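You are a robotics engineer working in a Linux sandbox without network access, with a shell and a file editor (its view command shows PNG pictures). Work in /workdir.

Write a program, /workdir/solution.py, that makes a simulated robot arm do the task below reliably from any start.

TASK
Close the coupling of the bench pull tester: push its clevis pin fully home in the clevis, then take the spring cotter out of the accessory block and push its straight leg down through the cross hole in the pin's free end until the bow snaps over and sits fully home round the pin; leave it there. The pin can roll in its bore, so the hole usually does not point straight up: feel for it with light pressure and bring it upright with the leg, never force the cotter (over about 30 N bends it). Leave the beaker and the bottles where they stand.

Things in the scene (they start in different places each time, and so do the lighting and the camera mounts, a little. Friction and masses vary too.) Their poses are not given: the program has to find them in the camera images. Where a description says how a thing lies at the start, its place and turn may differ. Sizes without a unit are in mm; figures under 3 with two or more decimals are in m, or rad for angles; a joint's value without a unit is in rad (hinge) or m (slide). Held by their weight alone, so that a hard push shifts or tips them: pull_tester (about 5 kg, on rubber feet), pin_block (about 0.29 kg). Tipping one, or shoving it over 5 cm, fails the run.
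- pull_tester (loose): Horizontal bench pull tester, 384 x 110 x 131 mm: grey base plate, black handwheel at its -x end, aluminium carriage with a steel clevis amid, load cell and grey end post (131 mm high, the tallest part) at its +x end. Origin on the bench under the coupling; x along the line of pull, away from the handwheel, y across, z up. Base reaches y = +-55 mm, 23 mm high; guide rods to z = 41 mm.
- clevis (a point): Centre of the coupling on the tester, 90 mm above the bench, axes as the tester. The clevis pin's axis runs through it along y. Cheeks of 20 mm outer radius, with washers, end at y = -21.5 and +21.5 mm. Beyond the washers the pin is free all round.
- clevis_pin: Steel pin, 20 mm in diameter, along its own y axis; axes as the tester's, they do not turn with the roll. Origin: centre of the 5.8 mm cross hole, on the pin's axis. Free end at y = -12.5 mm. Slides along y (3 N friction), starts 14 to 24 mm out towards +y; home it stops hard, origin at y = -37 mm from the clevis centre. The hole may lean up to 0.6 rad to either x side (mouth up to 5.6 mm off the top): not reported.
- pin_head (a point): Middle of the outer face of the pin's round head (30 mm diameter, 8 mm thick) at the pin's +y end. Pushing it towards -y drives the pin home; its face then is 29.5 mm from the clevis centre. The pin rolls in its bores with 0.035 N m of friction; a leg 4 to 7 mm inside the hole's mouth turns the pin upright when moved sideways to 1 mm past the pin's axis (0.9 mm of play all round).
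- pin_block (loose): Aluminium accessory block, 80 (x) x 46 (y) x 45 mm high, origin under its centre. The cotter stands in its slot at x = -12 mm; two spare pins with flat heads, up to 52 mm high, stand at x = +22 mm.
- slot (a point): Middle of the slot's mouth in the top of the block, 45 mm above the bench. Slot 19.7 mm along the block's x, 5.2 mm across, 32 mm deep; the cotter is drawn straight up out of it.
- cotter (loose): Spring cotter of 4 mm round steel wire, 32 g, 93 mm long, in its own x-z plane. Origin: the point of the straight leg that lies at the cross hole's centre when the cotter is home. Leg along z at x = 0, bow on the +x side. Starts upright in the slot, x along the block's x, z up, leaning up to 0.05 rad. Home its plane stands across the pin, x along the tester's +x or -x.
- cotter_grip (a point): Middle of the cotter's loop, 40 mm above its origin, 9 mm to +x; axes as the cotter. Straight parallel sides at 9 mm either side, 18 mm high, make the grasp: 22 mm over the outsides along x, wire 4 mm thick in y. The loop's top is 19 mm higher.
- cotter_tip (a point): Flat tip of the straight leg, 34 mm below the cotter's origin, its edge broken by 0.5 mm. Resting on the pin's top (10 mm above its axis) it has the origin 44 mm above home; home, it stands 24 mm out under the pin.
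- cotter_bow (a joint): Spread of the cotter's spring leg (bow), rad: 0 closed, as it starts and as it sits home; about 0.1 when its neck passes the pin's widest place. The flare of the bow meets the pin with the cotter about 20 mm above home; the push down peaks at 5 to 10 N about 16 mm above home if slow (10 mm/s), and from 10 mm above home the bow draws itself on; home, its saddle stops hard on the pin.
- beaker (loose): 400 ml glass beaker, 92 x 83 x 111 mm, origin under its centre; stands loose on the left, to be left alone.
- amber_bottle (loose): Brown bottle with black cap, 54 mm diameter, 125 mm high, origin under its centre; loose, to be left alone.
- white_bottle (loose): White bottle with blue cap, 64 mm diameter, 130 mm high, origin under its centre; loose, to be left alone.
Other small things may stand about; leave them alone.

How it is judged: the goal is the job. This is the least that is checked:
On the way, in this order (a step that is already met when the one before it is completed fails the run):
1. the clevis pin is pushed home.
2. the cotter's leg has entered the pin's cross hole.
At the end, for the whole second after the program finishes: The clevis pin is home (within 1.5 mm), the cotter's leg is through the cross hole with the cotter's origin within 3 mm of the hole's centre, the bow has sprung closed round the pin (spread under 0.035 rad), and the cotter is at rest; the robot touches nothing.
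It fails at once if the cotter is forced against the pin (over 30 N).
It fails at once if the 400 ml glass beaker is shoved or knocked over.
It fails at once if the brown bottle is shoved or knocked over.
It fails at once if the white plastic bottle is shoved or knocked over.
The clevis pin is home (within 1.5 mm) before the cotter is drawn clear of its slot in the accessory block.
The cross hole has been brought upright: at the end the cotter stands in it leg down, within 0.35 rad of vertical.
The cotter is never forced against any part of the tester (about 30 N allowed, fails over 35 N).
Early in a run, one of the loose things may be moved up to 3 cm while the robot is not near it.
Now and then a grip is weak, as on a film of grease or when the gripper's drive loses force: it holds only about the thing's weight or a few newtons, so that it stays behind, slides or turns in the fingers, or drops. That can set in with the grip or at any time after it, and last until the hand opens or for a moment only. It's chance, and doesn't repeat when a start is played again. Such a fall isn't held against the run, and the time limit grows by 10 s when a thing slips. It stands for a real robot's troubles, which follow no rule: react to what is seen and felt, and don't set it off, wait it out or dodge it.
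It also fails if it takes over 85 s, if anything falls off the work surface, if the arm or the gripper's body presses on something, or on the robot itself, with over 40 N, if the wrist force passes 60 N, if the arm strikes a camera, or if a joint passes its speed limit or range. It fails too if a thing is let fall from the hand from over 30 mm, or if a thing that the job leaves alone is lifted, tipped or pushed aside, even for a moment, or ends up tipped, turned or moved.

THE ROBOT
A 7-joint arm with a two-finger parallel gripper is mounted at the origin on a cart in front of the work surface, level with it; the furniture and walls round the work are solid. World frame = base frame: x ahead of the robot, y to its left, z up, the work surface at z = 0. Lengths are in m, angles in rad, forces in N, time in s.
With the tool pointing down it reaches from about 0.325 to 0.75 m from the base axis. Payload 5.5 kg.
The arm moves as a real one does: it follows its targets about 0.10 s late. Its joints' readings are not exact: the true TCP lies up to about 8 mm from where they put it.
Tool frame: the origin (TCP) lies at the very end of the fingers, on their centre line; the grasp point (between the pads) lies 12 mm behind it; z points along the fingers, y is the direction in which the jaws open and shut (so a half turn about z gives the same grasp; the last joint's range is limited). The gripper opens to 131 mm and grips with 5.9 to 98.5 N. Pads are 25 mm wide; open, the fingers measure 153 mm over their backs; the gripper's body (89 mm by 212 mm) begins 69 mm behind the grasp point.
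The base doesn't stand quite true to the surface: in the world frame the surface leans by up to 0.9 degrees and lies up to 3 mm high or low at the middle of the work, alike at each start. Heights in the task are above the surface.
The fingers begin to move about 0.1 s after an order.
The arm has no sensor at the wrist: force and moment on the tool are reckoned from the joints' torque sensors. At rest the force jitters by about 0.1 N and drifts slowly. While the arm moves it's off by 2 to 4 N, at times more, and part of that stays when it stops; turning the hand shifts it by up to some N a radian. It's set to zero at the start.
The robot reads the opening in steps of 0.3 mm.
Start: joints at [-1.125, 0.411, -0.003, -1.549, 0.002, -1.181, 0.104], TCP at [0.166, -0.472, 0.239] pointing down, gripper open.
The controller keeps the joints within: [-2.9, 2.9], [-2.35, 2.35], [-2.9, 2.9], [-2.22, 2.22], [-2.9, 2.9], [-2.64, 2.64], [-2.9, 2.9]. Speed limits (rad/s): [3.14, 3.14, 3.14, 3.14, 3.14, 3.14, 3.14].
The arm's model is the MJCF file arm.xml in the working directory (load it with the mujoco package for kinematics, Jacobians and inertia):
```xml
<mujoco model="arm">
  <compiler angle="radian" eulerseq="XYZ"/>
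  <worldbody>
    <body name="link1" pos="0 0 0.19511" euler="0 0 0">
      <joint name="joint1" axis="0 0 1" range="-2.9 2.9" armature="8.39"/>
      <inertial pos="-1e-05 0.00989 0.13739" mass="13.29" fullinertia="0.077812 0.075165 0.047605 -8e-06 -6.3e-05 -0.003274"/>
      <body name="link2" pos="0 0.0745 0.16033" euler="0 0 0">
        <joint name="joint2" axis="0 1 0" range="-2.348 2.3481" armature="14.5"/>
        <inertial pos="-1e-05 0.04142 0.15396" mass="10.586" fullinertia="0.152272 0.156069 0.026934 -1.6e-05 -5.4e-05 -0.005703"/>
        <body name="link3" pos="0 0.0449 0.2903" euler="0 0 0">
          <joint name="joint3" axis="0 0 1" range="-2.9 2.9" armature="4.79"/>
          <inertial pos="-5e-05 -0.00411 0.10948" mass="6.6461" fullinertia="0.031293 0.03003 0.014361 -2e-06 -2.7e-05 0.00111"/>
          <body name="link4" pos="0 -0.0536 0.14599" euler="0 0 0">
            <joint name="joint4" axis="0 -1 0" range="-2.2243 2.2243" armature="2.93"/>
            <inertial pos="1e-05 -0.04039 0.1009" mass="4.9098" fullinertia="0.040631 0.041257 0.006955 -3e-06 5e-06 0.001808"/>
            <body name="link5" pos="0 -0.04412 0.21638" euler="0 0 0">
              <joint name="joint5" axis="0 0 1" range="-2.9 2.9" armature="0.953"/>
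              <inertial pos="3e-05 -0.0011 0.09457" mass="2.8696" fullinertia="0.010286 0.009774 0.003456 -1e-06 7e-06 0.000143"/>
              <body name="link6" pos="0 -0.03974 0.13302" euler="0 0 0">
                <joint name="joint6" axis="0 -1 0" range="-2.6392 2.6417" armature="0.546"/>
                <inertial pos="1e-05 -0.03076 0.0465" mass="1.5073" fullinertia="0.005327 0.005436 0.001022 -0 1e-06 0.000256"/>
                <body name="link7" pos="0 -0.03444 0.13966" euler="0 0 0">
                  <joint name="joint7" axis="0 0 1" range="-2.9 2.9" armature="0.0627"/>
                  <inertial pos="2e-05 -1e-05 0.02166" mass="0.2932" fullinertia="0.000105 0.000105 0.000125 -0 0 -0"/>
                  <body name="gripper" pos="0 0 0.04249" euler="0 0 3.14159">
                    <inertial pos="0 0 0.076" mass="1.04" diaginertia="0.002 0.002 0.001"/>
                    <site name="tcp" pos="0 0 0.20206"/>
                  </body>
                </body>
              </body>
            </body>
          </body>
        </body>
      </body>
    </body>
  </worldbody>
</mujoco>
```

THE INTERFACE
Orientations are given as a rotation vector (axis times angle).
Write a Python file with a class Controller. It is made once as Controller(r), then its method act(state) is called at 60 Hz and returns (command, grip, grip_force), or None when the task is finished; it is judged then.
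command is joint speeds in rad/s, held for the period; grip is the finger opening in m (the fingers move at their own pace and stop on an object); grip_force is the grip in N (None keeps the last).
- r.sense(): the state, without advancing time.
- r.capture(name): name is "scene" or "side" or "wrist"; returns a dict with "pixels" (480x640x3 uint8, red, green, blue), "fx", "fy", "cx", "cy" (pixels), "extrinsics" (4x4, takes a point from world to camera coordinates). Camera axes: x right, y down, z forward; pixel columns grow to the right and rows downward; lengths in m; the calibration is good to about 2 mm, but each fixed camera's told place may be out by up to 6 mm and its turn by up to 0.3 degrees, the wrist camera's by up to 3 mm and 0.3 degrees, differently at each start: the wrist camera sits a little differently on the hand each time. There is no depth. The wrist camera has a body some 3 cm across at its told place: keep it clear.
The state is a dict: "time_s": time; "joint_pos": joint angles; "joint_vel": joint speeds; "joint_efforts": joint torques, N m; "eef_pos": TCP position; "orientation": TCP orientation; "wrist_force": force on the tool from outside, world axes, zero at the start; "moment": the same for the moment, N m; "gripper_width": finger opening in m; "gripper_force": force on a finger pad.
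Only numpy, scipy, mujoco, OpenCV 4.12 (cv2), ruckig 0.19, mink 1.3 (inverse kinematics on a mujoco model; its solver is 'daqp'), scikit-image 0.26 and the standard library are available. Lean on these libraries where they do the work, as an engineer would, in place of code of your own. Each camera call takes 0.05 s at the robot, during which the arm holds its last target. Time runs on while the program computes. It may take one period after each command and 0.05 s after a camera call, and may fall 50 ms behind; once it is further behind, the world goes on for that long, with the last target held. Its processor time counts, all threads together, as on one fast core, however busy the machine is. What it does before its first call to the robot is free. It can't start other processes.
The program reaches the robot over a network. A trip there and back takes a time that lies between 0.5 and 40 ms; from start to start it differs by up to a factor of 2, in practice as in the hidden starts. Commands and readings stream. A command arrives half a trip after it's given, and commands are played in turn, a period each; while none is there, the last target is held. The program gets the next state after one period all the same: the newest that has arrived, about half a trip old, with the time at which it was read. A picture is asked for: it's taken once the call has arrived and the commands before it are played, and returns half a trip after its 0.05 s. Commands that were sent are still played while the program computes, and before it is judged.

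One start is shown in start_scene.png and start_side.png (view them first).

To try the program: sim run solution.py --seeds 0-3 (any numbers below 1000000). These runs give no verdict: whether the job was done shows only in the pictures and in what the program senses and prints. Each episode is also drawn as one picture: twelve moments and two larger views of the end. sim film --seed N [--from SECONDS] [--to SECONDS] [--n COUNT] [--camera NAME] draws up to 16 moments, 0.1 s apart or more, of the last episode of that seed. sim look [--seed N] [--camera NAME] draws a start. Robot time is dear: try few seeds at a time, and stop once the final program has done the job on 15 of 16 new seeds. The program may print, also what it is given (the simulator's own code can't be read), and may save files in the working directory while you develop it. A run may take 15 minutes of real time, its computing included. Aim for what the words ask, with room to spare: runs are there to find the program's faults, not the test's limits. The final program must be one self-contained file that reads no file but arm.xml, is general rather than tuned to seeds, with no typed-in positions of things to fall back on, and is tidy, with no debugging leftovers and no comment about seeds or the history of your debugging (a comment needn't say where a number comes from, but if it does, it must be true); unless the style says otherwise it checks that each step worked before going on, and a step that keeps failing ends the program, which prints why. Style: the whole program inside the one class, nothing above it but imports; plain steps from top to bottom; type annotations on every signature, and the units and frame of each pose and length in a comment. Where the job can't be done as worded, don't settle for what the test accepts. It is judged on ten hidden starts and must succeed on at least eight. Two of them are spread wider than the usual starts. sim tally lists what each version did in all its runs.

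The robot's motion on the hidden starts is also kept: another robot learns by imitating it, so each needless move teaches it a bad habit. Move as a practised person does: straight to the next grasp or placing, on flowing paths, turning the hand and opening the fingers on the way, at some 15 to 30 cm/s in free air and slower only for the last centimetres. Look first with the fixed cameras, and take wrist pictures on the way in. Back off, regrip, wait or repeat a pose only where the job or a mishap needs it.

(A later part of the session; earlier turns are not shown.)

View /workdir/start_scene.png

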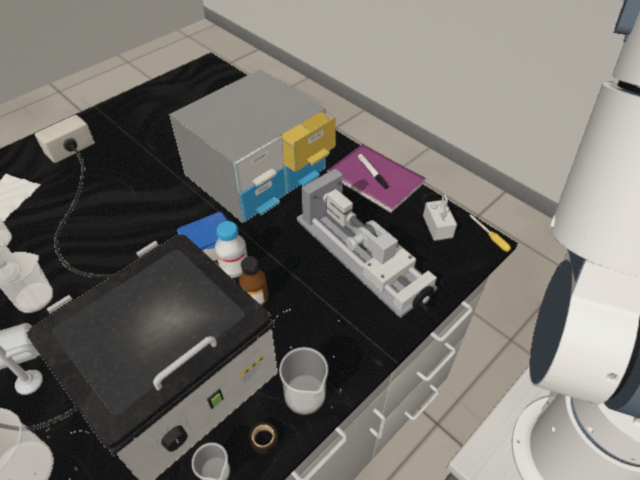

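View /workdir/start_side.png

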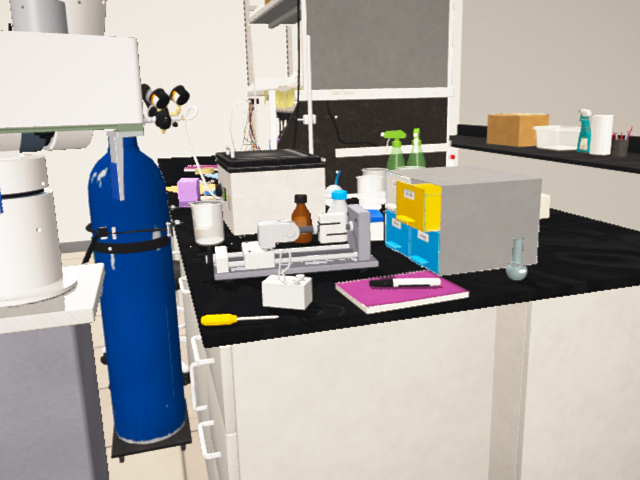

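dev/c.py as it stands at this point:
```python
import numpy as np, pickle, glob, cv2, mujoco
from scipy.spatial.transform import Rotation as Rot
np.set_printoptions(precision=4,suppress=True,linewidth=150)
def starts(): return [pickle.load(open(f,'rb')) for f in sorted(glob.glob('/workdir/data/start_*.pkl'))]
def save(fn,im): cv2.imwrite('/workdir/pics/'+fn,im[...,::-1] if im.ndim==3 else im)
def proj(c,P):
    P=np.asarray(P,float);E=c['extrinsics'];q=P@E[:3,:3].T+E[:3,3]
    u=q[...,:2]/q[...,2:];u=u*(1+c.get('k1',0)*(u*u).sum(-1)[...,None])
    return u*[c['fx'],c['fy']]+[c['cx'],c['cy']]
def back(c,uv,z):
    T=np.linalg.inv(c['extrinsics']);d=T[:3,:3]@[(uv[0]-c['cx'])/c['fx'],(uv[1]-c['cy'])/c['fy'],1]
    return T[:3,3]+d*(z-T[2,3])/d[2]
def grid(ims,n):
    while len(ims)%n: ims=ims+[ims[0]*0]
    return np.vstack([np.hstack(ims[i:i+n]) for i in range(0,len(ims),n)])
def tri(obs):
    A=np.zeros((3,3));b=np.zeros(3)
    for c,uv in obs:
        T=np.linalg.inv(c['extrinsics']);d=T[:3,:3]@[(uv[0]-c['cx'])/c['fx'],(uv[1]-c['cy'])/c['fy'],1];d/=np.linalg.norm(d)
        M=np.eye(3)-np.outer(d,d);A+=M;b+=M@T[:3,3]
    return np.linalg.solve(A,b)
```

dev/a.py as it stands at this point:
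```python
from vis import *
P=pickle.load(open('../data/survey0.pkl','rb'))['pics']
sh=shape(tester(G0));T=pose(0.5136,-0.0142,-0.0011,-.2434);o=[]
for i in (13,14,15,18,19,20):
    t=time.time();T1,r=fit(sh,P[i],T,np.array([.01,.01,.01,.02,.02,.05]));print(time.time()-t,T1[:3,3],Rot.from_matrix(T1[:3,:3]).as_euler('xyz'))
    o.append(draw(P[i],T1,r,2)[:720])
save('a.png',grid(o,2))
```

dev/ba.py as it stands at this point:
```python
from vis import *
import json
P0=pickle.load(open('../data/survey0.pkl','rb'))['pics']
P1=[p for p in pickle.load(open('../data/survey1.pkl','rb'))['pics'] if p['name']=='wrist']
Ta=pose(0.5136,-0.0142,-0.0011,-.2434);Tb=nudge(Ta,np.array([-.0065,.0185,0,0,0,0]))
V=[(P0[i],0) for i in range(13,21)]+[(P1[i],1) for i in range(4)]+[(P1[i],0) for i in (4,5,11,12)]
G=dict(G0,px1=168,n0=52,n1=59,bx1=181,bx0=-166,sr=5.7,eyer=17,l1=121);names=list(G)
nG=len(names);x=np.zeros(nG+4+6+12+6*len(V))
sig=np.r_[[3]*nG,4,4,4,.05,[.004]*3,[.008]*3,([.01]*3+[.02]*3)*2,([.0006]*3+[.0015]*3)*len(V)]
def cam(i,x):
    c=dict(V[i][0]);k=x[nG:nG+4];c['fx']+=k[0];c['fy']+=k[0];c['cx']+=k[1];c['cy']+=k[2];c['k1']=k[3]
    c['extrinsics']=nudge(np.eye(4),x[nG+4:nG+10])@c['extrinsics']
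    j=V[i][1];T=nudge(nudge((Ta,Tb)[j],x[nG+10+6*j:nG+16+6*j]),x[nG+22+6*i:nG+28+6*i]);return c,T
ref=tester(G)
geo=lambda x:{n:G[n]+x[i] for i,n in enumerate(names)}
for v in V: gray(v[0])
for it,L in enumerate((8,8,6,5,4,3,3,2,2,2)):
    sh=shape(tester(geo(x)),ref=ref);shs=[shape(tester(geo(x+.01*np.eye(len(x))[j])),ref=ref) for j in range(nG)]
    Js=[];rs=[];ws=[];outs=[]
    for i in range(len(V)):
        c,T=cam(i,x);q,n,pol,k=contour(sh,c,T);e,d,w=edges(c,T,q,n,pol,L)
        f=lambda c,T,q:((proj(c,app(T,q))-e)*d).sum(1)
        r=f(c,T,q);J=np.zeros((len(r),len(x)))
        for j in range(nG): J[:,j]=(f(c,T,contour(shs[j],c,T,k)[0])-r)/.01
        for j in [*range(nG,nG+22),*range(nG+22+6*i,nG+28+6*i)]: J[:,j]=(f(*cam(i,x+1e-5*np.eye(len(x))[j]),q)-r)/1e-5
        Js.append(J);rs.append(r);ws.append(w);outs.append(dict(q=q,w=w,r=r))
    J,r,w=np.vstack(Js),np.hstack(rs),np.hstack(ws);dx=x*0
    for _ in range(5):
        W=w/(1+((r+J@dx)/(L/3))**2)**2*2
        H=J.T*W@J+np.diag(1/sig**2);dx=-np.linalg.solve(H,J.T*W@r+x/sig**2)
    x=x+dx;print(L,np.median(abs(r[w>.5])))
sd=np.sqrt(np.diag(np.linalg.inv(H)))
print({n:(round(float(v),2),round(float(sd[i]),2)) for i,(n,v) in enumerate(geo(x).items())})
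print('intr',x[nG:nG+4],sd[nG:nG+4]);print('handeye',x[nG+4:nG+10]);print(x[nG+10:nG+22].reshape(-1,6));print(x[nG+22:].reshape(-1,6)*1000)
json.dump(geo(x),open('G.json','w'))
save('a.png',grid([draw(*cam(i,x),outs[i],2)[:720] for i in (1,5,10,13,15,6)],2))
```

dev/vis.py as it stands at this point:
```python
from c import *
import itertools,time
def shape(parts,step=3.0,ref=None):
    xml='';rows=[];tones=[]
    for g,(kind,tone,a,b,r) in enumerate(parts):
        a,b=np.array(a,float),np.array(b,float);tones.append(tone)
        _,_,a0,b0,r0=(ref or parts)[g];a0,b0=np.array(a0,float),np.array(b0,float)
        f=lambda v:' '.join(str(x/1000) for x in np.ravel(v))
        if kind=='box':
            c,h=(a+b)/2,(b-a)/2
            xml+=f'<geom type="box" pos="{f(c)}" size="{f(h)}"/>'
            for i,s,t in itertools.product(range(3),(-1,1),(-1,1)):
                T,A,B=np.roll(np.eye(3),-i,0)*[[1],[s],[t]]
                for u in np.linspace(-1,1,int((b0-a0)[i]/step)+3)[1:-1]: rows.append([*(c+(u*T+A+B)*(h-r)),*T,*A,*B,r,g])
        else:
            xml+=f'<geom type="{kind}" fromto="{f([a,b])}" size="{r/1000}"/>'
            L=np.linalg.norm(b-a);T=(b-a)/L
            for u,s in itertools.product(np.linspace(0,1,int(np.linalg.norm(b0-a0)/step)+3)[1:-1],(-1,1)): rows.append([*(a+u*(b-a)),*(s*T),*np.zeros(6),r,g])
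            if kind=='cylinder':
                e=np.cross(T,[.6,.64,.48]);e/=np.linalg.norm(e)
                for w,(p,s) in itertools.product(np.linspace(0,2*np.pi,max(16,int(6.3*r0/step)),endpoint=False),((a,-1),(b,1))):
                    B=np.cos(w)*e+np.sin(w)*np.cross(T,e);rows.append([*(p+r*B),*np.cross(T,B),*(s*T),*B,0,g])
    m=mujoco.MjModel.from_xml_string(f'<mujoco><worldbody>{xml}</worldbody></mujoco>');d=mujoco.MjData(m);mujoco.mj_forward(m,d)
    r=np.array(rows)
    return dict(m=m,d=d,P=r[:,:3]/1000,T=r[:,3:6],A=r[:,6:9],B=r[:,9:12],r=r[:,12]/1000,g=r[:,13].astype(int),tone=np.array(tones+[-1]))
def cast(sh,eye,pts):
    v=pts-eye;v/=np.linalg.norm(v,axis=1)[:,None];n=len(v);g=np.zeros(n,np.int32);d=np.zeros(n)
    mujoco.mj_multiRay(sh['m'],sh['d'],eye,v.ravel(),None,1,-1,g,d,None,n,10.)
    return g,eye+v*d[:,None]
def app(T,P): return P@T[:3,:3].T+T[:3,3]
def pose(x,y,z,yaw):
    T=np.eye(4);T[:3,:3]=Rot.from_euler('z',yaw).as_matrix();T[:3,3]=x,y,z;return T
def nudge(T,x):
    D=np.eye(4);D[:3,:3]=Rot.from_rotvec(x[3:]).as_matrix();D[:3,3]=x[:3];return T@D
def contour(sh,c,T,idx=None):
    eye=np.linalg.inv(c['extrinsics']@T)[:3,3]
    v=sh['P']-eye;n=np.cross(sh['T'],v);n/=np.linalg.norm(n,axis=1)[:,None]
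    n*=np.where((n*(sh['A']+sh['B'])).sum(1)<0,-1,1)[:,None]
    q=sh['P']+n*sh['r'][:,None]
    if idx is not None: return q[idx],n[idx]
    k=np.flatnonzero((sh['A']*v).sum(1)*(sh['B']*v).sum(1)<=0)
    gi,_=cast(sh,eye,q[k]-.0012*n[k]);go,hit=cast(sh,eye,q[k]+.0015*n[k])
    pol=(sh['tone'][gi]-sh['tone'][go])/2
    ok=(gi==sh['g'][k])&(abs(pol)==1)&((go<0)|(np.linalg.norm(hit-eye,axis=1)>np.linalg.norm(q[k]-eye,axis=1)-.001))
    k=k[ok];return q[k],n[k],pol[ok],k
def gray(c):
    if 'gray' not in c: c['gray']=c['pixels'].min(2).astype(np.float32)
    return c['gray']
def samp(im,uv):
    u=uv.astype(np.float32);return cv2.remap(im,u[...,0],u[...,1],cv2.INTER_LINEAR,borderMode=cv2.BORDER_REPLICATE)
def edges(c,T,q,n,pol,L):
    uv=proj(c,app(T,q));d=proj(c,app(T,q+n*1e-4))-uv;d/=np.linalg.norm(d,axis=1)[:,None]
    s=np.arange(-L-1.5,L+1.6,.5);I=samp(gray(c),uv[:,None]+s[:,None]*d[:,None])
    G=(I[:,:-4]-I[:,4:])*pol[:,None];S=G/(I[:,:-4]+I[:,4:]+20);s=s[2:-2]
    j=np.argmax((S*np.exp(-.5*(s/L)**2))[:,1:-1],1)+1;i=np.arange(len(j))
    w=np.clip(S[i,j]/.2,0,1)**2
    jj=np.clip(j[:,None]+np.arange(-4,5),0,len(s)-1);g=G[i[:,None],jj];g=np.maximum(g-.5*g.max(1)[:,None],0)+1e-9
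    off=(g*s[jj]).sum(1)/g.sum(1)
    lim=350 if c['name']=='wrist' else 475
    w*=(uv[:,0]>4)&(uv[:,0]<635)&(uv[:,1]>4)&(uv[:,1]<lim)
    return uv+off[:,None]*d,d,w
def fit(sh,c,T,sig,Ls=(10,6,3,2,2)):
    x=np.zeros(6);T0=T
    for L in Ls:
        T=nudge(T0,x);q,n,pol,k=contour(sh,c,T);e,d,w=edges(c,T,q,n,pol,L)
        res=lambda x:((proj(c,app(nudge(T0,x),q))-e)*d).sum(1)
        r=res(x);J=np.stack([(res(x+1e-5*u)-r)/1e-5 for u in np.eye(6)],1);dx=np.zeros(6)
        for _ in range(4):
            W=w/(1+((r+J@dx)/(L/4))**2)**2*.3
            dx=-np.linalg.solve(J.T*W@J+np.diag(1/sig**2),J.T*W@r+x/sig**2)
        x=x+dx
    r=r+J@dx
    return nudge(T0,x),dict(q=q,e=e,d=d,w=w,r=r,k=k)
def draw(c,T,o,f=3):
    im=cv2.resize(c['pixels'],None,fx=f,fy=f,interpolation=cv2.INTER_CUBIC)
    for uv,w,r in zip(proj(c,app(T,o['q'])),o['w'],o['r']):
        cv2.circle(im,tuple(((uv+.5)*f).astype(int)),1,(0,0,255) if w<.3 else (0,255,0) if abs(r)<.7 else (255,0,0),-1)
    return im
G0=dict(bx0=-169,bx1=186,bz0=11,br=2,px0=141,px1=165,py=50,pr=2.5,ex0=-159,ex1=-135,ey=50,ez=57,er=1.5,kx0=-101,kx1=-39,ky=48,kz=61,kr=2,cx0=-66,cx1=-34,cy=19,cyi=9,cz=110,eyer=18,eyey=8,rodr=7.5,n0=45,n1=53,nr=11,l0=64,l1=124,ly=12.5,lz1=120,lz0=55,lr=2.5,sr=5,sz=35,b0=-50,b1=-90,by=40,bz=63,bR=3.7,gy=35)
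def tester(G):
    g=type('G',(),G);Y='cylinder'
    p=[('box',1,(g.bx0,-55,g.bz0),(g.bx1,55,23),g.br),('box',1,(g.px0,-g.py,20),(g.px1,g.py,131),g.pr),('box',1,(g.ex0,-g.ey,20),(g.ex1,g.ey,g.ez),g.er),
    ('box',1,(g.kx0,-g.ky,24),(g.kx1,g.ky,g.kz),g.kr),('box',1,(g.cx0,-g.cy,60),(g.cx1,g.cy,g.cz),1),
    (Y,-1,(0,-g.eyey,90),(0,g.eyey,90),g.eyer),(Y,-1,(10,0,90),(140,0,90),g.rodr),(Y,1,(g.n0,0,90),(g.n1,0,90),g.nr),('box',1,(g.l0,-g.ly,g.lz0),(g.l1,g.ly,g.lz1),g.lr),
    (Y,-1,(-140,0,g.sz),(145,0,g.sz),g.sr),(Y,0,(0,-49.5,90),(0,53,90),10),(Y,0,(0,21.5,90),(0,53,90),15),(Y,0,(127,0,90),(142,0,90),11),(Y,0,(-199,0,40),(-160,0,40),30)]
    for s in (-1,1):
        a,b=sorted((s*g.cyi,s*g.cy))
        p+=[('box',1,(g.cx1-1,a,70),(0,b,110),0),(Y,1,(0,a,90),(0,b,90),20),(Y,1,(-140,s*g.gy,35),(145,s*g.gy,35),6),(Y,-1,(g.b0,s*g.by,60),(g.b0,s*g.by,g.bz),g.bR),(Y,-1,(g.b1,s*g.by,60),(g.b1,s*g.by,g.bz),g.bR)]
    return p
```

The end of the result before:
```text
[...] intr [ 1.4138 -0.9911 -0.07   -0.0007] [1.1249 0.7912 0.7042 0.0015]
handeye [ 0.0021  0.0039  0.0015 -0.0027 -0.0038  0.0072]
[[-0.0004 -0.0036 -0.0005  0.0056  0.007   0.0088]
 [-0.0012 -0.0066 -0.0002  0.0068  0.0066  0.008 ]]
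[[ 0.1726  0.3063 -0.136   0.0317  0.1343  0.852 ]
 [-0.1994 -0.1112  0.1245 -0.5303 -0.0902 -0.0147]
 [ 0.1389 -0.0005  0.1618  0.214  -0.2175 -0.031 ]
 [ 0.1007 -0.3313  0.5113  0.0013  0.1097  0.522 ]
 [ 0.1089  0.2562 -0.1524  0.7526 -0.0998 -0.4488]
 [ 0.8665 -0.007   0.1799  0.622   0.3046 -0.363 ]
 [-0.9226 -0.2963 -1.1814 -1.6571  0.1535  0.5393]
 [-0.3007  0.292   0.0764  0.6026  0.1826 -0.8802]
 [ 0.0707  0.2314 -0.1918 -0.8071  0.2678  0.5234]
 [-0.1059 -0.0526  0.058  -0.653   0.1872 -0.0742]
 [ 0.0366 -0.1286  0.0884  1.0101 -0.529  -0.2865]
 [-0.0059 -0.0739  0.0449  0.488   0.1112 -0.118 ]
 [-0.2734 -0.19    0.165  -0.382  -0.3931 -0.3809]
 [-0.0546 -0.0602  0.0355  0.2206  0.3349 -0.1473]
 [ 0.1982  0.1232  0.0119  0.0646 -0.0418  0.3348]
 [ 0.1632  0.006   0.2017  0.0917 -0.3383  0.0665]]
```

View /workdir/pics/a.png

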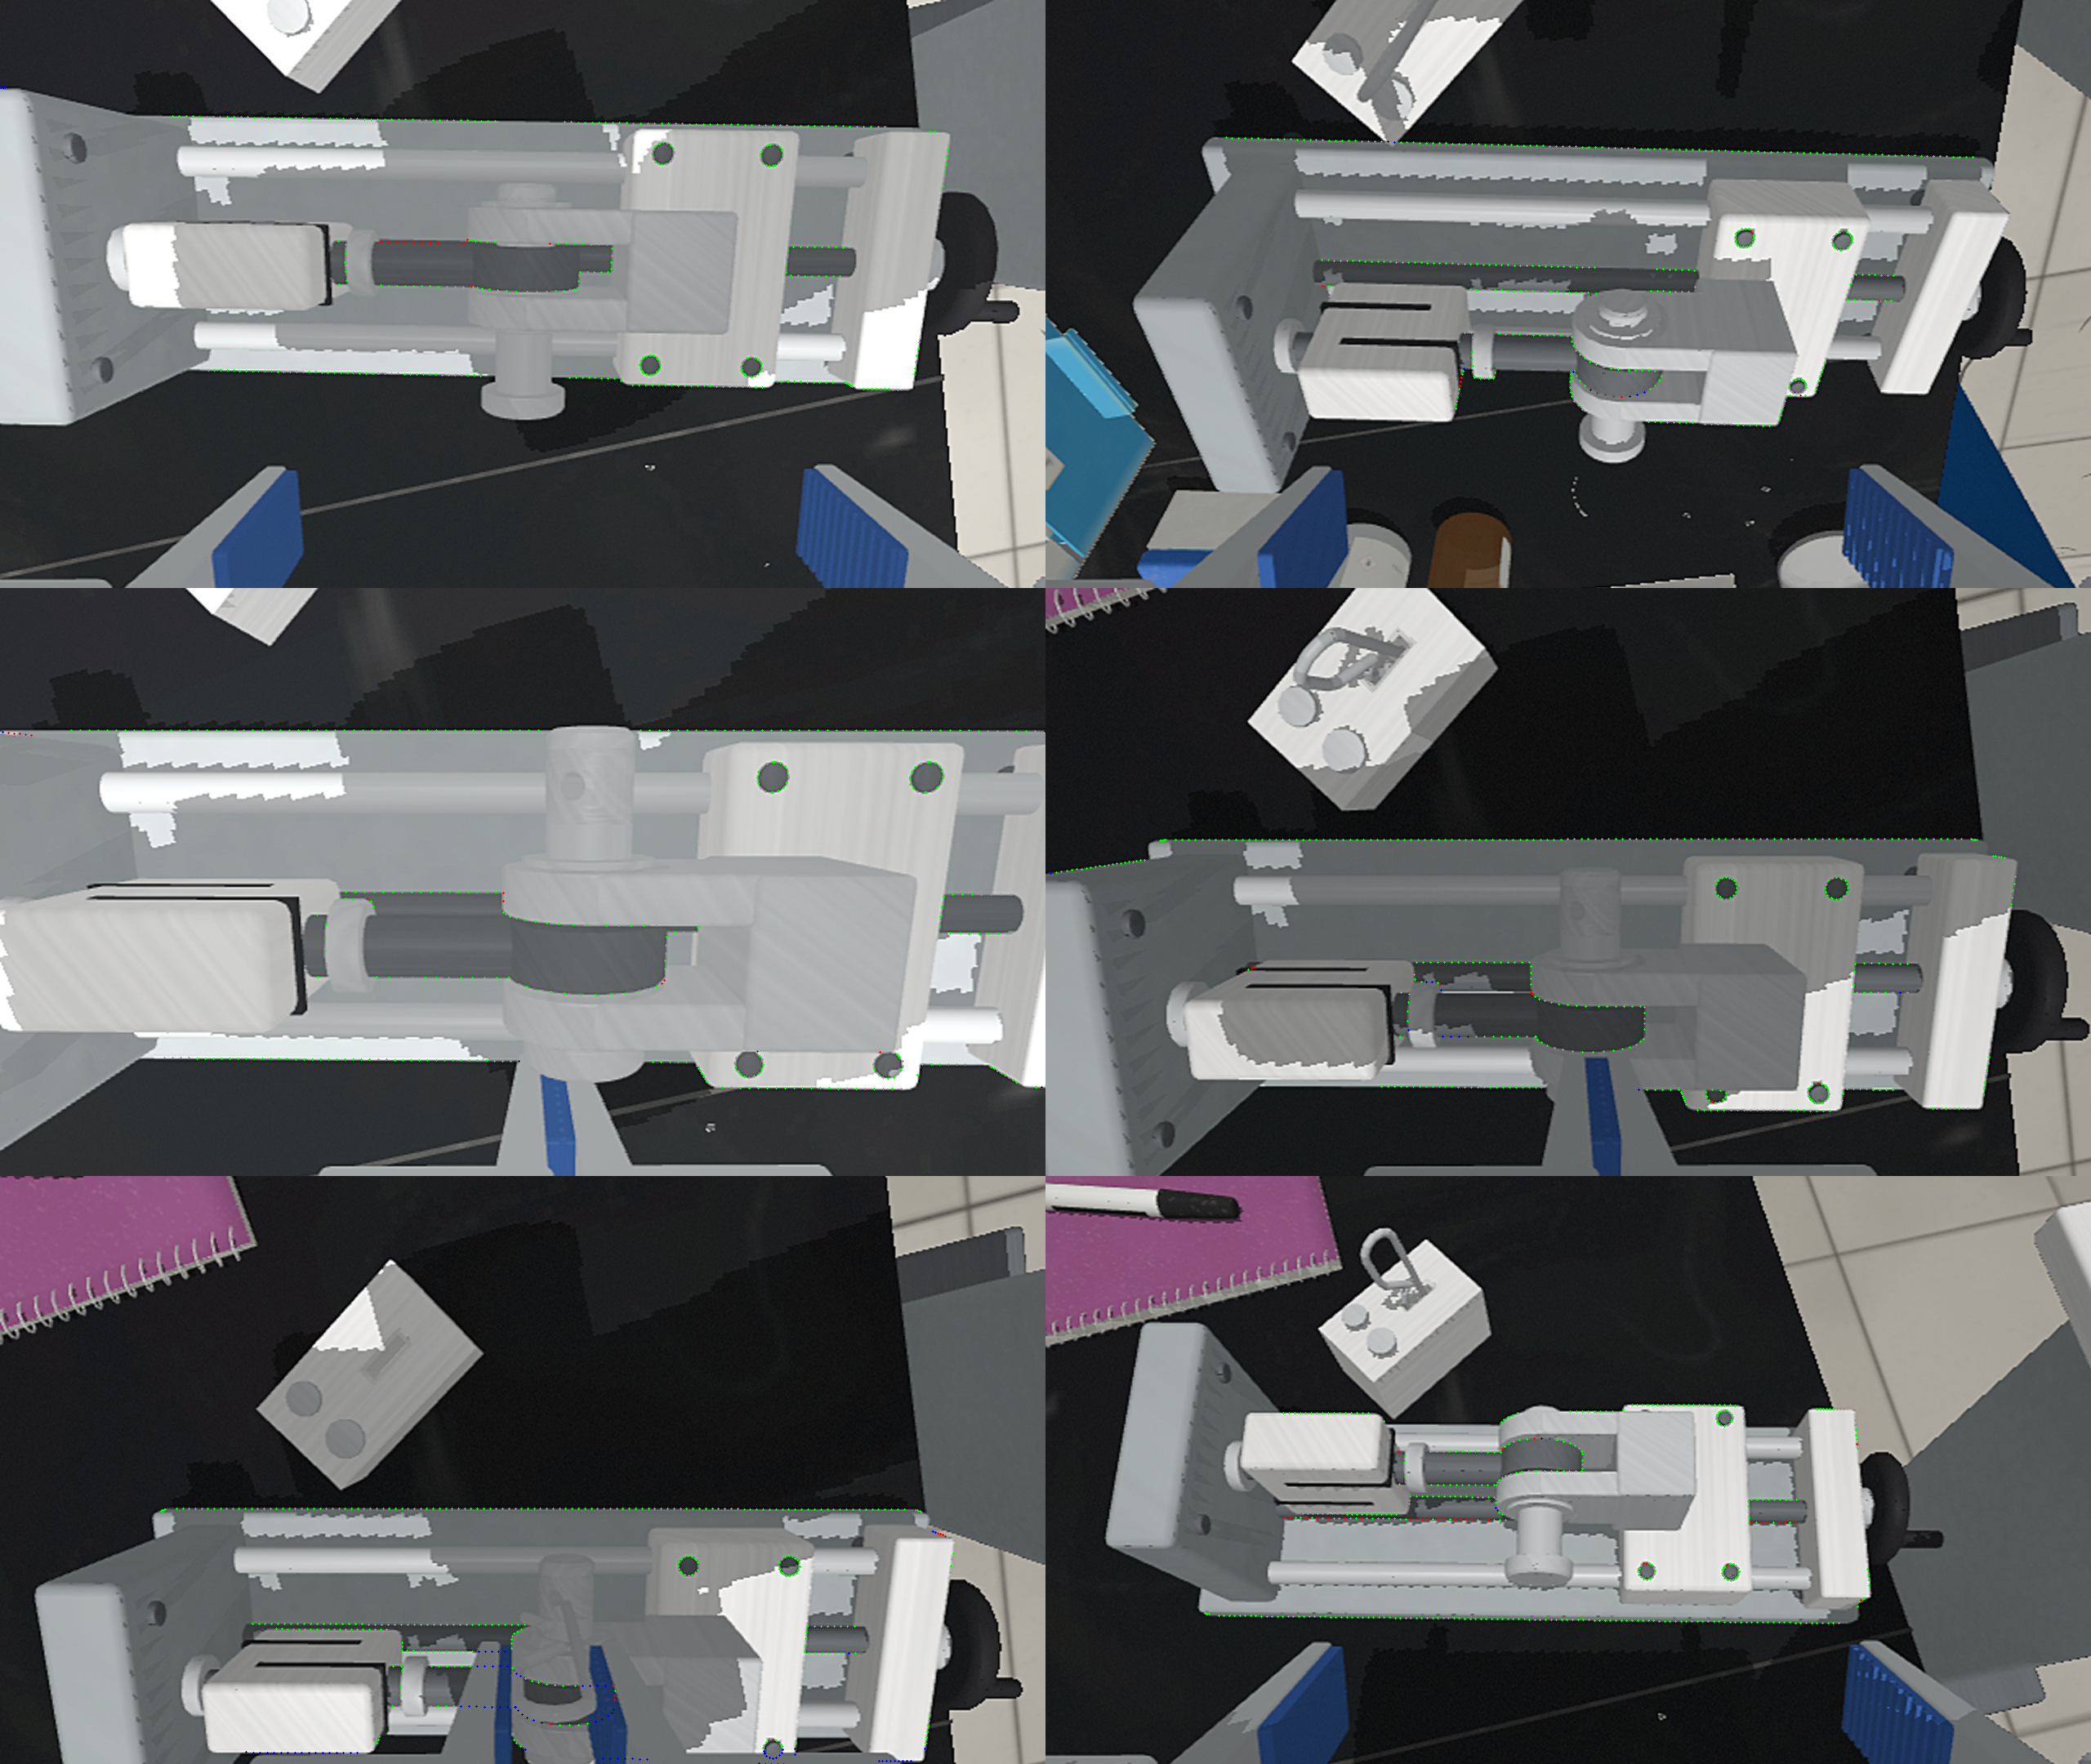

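```bash
cd /workdir/dev; sed -i 's/size="{f(h)}"/size="{f(h-.25*r)}"/; s/q\[k\]-.0012\*n/q[k]-.0015*n/' vis.py; python - <<'E'
s=open('ba.py').read()
s=s.replace("G=dict(G0,px1=168,n0=52,n1=59,bx1=181,bx0=-166,sr=5.7,eyer=17,l1=121)","G=dict(json.load(open('G.json')),pr=3,py=50,px0=142,px1=168,br=3,er=2.5,lr=3)")
s=s.replace("def cam(","for n in ('pr','br','er','lr','kr'): sig[names.index(n)]=.3\nsig[nG+3]=1e-4\ndef cam(").replace("open('G.json','w')","open('G2.json','w')")
open('ba.py','w').write(s)
E
python ba.py | tail -22; cat > a.py <<'E'
from c import *
S=starts();o=[]
for s in S:
    im=s['wrist']['pixels'].astype(int);m=(im[...,2]-im[...,0]>30)&(im[...,2]>1.6*im[...,0]);m[:250]=0;m[380:]=0
    v,u=np.nonzero(m);l=u<320
    print(u[l].max(),v[l].min(),u[~l].min(),v[~l].min(),'|',(u[l].max()+u[~l].min())/2,u[~l].min()-u[l].max())
    o.append(cv2.resize(np.hstack([s['wrist']['pixels'][265:385,110:210],s['wrist']['pixels'][265:385,470:570]]),None,fx=3,fy=3))
save('b.png',grid(o[:6],3))
E
python a.py
```

View /workdir/pics/b.png

```text
2 0.10851019656060282
{'bx0': (-164.74, 0.24), 'bx1': (185.6, 0.18), 'bz0': (8.14, 0.23), 'br': (3.84, 0.16), 'px0': (141.5, 0.15), 'px1': (169.14, 0.16), 'py': (49.91, 0.06), 'pr': (3.6, 0.2), 'ex0': (-158.98, 0.17), 'ex1': (-134.42, 0.18), 'ey': (50.04, 0.08), 'ez': (54.26, 0.22), 'er': (2.58, 0.26), 'kx0': (-100.83, 0.12), 'kx1': (-39.3, 0.15), 'ky': (48.96, 0.07), 'kz': (58.9, 0.26), 'kr': (1.73, 0.26), 'cx0': (-66.66, 0.22), 'cx1': (-32.81, 0.11), 'cy': (19.0, 0.08), 'cyi': (8.82, 0.04), 'cz': (111.02, 0.2), 'eyer': (18.62, 0.08), 'eyey': (6.82, 0.04), 'rodr': (7.51, 0.03), 'n0': (52.6, 0.15), 'n1': (60.0, 0.09), 'nr': (11.32, 0.1), 'l0': (66.27, 0.11), 'l1': (124.41, 0.18), 'ly': (12.84, 0.12), 'lz1': (121.34, 0.21), 'lz0': (59.06, 0.24), 'lr': (2.97, 0.27), 'sr': (6.01, 0.02), 'sz': (34.54, 0.11), 'b0': (-49.95, 0.07), 'b1': (-90.01, 0.09), 'by': (40.03, 0.03), 'bz': (62.0, 0.14), 'bR': (3.8, 0.02), 'gy': (35.67, 0.31)}
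intr [ 1.0062 -0.0618  0.1224  0.    ] [0.7803 0.5479 0.4843 0.0001]
handeye [ 0.0016  0.0039  0.0014 -0.0027 -0.0042  0.0047]
[[-0.0006 -0.0038 -0.0009  0.0051  0.0077  0.0062]
 [-0.0016 -0.0067 -0.0005  0.0062  0.0078  0.0054]]
[[ 0.2018  0.2547 -0.3409 -0.1061  0.0662  0.8989]
 [-0.3442 -0.1437  0.0959  0.5096  0.2073 -0.3241]
 [ 0.1755  0.0597  0.0986 -0.3156 -0.081   0.1206]
 [ 0.2278 -0.5489  0.4322 -0.9338  0.4351  0.8139]
 [ 0.0914  0.5149 -0.1026  0.3517 -0.4636 -0.342 ]
 [ 0.9505 -0.1705  0.5566  0.6141 -0.1975 -0.5463]
 [-0.9342 -0.3791 -1.2487 -0.1039  0.7345  0.2514]
 [-0.4514  0.399   0.102   0.3883  0.0928 -1.1681]
 [ 0.0414  0.1879 -0.3352 -0.6228  1.0399  0.4229]
 [-0.1438 -0.0333  0.0931 -0.3469  0.0897 -0.1539]
 [ 0.0687 -0.1154  0.138   0.7446 -0.9008 -0.186 ]
 [ 0.0278 -0.0635  0.1023  0.2596 -0.1848 -0.0524]
 [-0.434  -0.1815  0.2147  0.4548 -0.2971 -0.4591]
 [-0.0428 -0.0628  0.11    0.0827 -0.1912 -0.0452]
 [ 0.308   0.1722 -0.0404 -0.2446 -0.0843  0.5366]
 [ 0.2496  0.0724  0.1196 -0.6687 -0.1775  0.2981]]
184 288 488 287 | 336.0 304
178 287 483 288 | 330.5 305
182 284 487 284 | 334.5 305
185 288 487 288 | 336.0 302
184 281 485 280 | 334.5 301
185 277 487 278 | 336.0 302
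183 286 490 285 | 336.5 307
181 285 485 283 | 333.0 304
180 285 484 286 | 332.0 304
185 284 491 284 | 338.0 306
180 286 480 285 | 330.0 300
186 287 487 288 | 336.5 301
180 283 487 283 | 333.5 307
186 284 491 285 | 338.5 305
184 287 489 300 | 336.5 305
175 284 482 284 | 328.5 307
```

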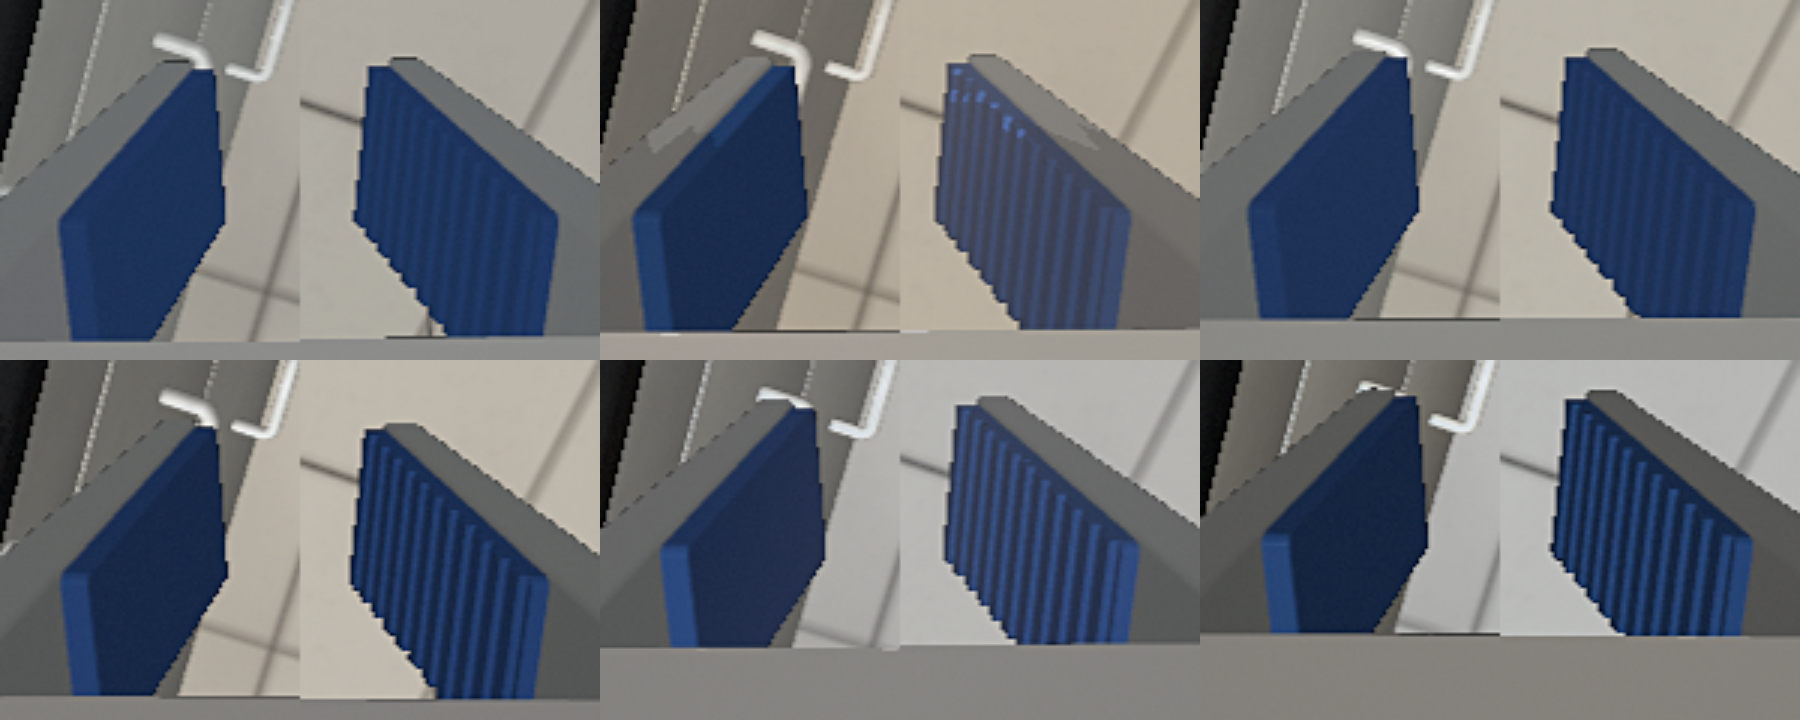

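```bash
cd /workdir/dev; cat >> vis.py <<'E'
import json
G=json.load(open('G2.json'))
BLOCK=[('box',1,(-40,-23,0),(40,23,45),0.5),('capsule',0,(-12,0,50),(-8,0,95),12)]
def search(sh,c,T,span,step,turn,dturn,cell,skip=None):
    eye=np.linalg.inv(c['extrinsics']@T)[:3,3]
    lo,hi=sh['P'].min(0),sh['P'].max(0)
    corners=np.array(list(itertools.product(*zip(lo,hi))));foot=eye+(corners-eye)*(eye[2]/(eye[2]-corners[:,2:]))
    X,Y=np.meshgrid(*[np.arange(foot[:,i].min()-3*cell,foot[:,i].max()+3*cell,cell) for i in (0,1)])
    P=np.stack([X,Y,0*X],-1).reshape(-1,3);g,hit=cast(sh,eye,P);P[g>=0]=hit[g>=0];tone=sh['tone'][g]
    near=cv2.dilate((g>=0).reshape(X.shape).astype(np.uint8),np.ones((5,5))).ravel()>0
    P,tone=P[near&(tone!=0)],tone[near&(tone!=0)].astype(np.float32)
    if 'log' not in c:
        im=np.log(cv2.GaussianBlur(gray(c),(0,0),1.2)+25)
        im-=im.mean()
        if c['name']=='wrist': im[350:]=0
        c['log']=im
    im=c['log'] if skip is None else np.where(skip,np.percentile(c['log'],20),c['log']).astype(np.float32)
    tone-=tone.mean();tone/=np.linalg.norm(tone)
    sh_=np.stack(np.meshgrid(np.arange(-span[0],span[0]+1e-6,step),np.arange(-span[1],span[1]+1e-6,step),[0]),-1).reshape(-1,3)
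    best=(-1,)
    E=c['extrinsics'];K=np.array([[c['fx'],0,c['cx']],[0,c['fy'],c['cy']],[0,0,1]])@E[:3]
    S=(sh_@K[:,:3].T).astype(np.float32)
    for a in np.arange(-turn,turn+1e-6,dturn):
        Ta=nudge(T,np.r_[0,0,0,0,0,a]);Q=(app(Ta,P)@K[:,:3].T+K[:,3]).astype(np.float32)
        z=S[:,2:]+Q[:,2];I=cv2.remap(im,(S[:,:1]+Q[:,0])/z,(S[:,1:2]+Q[:,1])/z,cv2.INTER_NEAREST)
        s=I@tone/np.sqrt(len(tone)*(I.var(1)+.05));j=s.argmax()
        if s[j]>best[0]: Ta[:3,3]+=sh_[j];best=(s[j],Ta)
    return best
E
cat > a.py <<'E'
from vis import *
sh=shape(tester(G));bl=shape(BLOCK);o=[]
for s in starts():
    c=dict(s['scene'],name='scene');t=time.time()
    s1,T=search(sh,c,pose(.54,0,0,0),(.21,.33),.015,.8,.1,.018);t1=time.time()
    s2,T=search(sh,c,T,(.024,.024),.004,.12,.03,.008);t2=time.time()
    T,r=fit(sh,c,T,np.array([.01,.01,.002,.005,.005,.05]),(4,2,2));t3=time.time()
    skip=np.zeros((480,640),np.uint8)
    for g in np.unique(sh['g']): cv2.fillConvexPoly(skip,cv2.convexHull(proj(c,app(T,sh['P'][sh['g']==g])).astype(np.int32)),1)
    s3,B=search(bl,c,pose(.54,0,0,0),(.24,.42),.01,1.5,.3,.012,skip>0);t4=time.time()
    s4,B=search(bl,c,B,(.015,.015),.003,.6,.1,.005,skip>0)
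    B,r2=fit(bl,c,B,np.array([.01,.01,.002,.005,.005,.2]),(3,2,2));t5=time.time()
    yaw=lambda T:np.arctan2(T[1,0],T[0,0])
    print(np.r_[s1,s2,s3,s4].round(2),T[:3,3],round(yaw(T),3),B[:3,3],round(yaw(B),3),np.diff([t,t1,t2,t3,t4,t5]).round(3),(np.linalg.inv(T)@B)[:2,3].round(3))
    o.append(np.minimum(draw(c,T,r,2),draw(c,B,r2,2))[340:720,540:1000])
save('a.png',grid(o,4))
print(back(c,(180,237),.19),back(c,(272,322),.19),back(c,(275,375),0))
# cotter centre line
P1=[p for p in pickle.load(open('../data/survey1.pkl','rb'))['pics'] if p['name']=='wrist']
for i in (6,7,8,9,10):
    B,r=fit(bl,P1[i],pose(.5654,-.143,-.001,.545),np.array([.01,.01,.005,.01,.01,.05]));print(B[:3,3],Rot.from_matrix(B[:3,:3]).as_euler('xyz'))
    if i==9: Bg=B
c=dict(P1[9]);E=np.linalg.inv(c['extrinsics']@Bg)
for uv in [(1652,104),(1500,153),(1597,184),(1535,208),(1538,240),(1632,264),(1475,335),(1475,460),(1530,495),(1608,505),(1690,495),(1738,465)]:
    u=(uv[0]-1280+.5)/6.04-.5+285;v=(uv[1]+.5)/6.04-.5+245;d=E[:3,:3]@[(u-c['cx'])/c['fx'],(v-c['cy'])/c['fy'],1]
    print(((E[:3,3]-d*E[1,3]/d[1])*1000-[0,0,47]).round(1))
E
OMP_NUM_THREADS=1 OPENBLAS_NUM_THREADS=1 python a.py
```

View /workdir/pics/a.png

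```text
[0.59 0.69 0.69 0.73] [ 0.5041 -0.0084 -0.0018] -0.242 [ 0.5574 -0.1501  0.0002] 0.534 [0.051 0.011 0.01  0.029 0.008] [ 0.086 -0.125]
[0.61 0.73 0.75 0.82] [ 0.5423 -0.0675 -0.0012] 0.223 [ 0.519  -0.2031 -0.    ] -0.226 [0.049 0.013 0.011 0.034 0.009] [-0.053 -0.127]
[0.62 0.65 0.83 0.82] [ 0.5011 -0.0665 -0.0007] -0.06 [ 0.4275 -0.2028 -0.    ] -0.34 [0.046 0.012 0.01  0.032 0.009] [-0.065 -0.14 ]
[0.81 0.8  0.75 0.61] [ 0.5358 -0.013  -0.0014] -0.204 [ 0.6172  0.1686 -0.0001] -0.296 [0.045 0.01  0.01  0.03  0.007] [0.043 0.194]
[0.73 0.68 0.76 0.72] [ 0.5461 -0.0562 -0.0008] -0.201 [ 0.4948 -0.2132 -0.0001] -0.053 [0.048 0.011 0.01  0.026 0.008] [-0.019 -0.164]
[0.71 0.69 0.65 0.56] [ 0.5024 -0.0265 -0.0006] -0.1 [ 0.7668  0.1502 -0.    ] -0.236 [0.037 0.01  0.01  0.028 0.008] [0.245 0.202]
[0.74 0.73 0.7  0.68] [ 0.5812  0.0208 -0.0003] -0.055 [ 0.4135 -0.2508  0.0001] -0.145 [0.043 0.011 0.01  0.033 0.009] [-0.153 -0.28 ]
[0.74 0.71 0.71 0.64] [ 0.5617  0.0317 -0.0014] -0.138 [ 0.4297 -0.2607  0.0001] 0.513 [0.044 0.01  0.01  0.031 0.008] [-0.091 -0.308]
[0.62 0.63 0.69 0.65] [ 0.5049 -0.0713 -0.0006] 0.145 [ 0.4942 -0.2674  0.0001] -0.077 [0.04  0.01  0.01  0.027 0.008] [-0.039 -0.193]
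[0.66 0.7  0.8  0.82] [ 0.4949 -0.0194 -0.0009] 0.14 [ 0.4804 -0.1673  0.0001] -0.177 [0.042 0.011 0.01  0.031 0.008] [-0.035 -0.144]
[0.62 0.67 0.69 0.8 ] [ 0.5672 -0.0676 -0.0006] -0.176 [ 0.4481 -0.2091  0.0001] 0.748 [0.045 0.01  0.01  0.028 0.009] [-0.092 -0.16 ]
[0.72 0.74 0.66 0.55] [ 0.5646 -0.092  -0.0006] -0.23 [ 0.3915  0.2257 -0.    ] -0.937 [0.042 0.01  0.01  0.03  0.008] [-0.241  0.27 ]
[0.63 0.66 0.69 0.73] [ 0.4935 -0.0485 -0.0009] -0.159 [ 0.4084 -0.2236  0.0001] 0.524 [0.047 0.01  0.01  0.03  0.008] [-0.056 -0.186]
[0.72 0.73 0.67 0.54] [ 0.5811 -0.0864 -0.0002] -0.118 [ 0.4121  0.2467 -0.    ] -0.456 [0.044 0.011 0.01  0.029 0.007] [-0.207  0.311]
[0.66 0.71 0.7  0.74] [ 0.5355  0.0374 -0.0008] 0.182 [ 0.5441 -0.1345  0.0002] 0.503 [0.043 0.01  0.01  0.03  0.008] [-0.023 -0.171]
[0.75 0.75 0.69 0.66] [ 0.5404  0.1035 -0.0013] -0.229 [ 0.465  -0.2623 -0.    ] 1.16 [0.038 0.01  0.01  0.028 0.008] [ 0.01  -0.373]
[0.7297 0.2479 0.19  ] [0.4673 0.2401 0.19  ] [0.4743 0.2413 0.    ]
[ 0.5653 -0.1427 -0.0004] [ 0.0041 -0.0014  0.5537]
[ 0.5651 -0.1429 -0.0007] [ 0.0039 -0.0016  0.5526]
[ 0.5649 -0.1431 -0.0009] [ 0.0044 -0.0016  0.5532]
[ 0.5648 -0.1431 -0.0008] [ 0.0035 -0.0012  0.5522]
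[ 0.5626 -0.142  -0.0001] [ 0.0038 -0.0012  0.5361]
[-19.2   0.  -35. ]
[ -5.    0.  -19.7]
[-13.3   0.  -10.6]
[-7.9  0.  -4.1]
[-8.1  0.   4. ]
[-15.4   0.    9.9]
[-3.3  0.  25.2]
[-3.5  0.  47.7]
[-7.1  0.  53.1]
[-11.9   0.   54.7]
[-17.1   0.   53.3]
[-20.5   0.   48.7]
```

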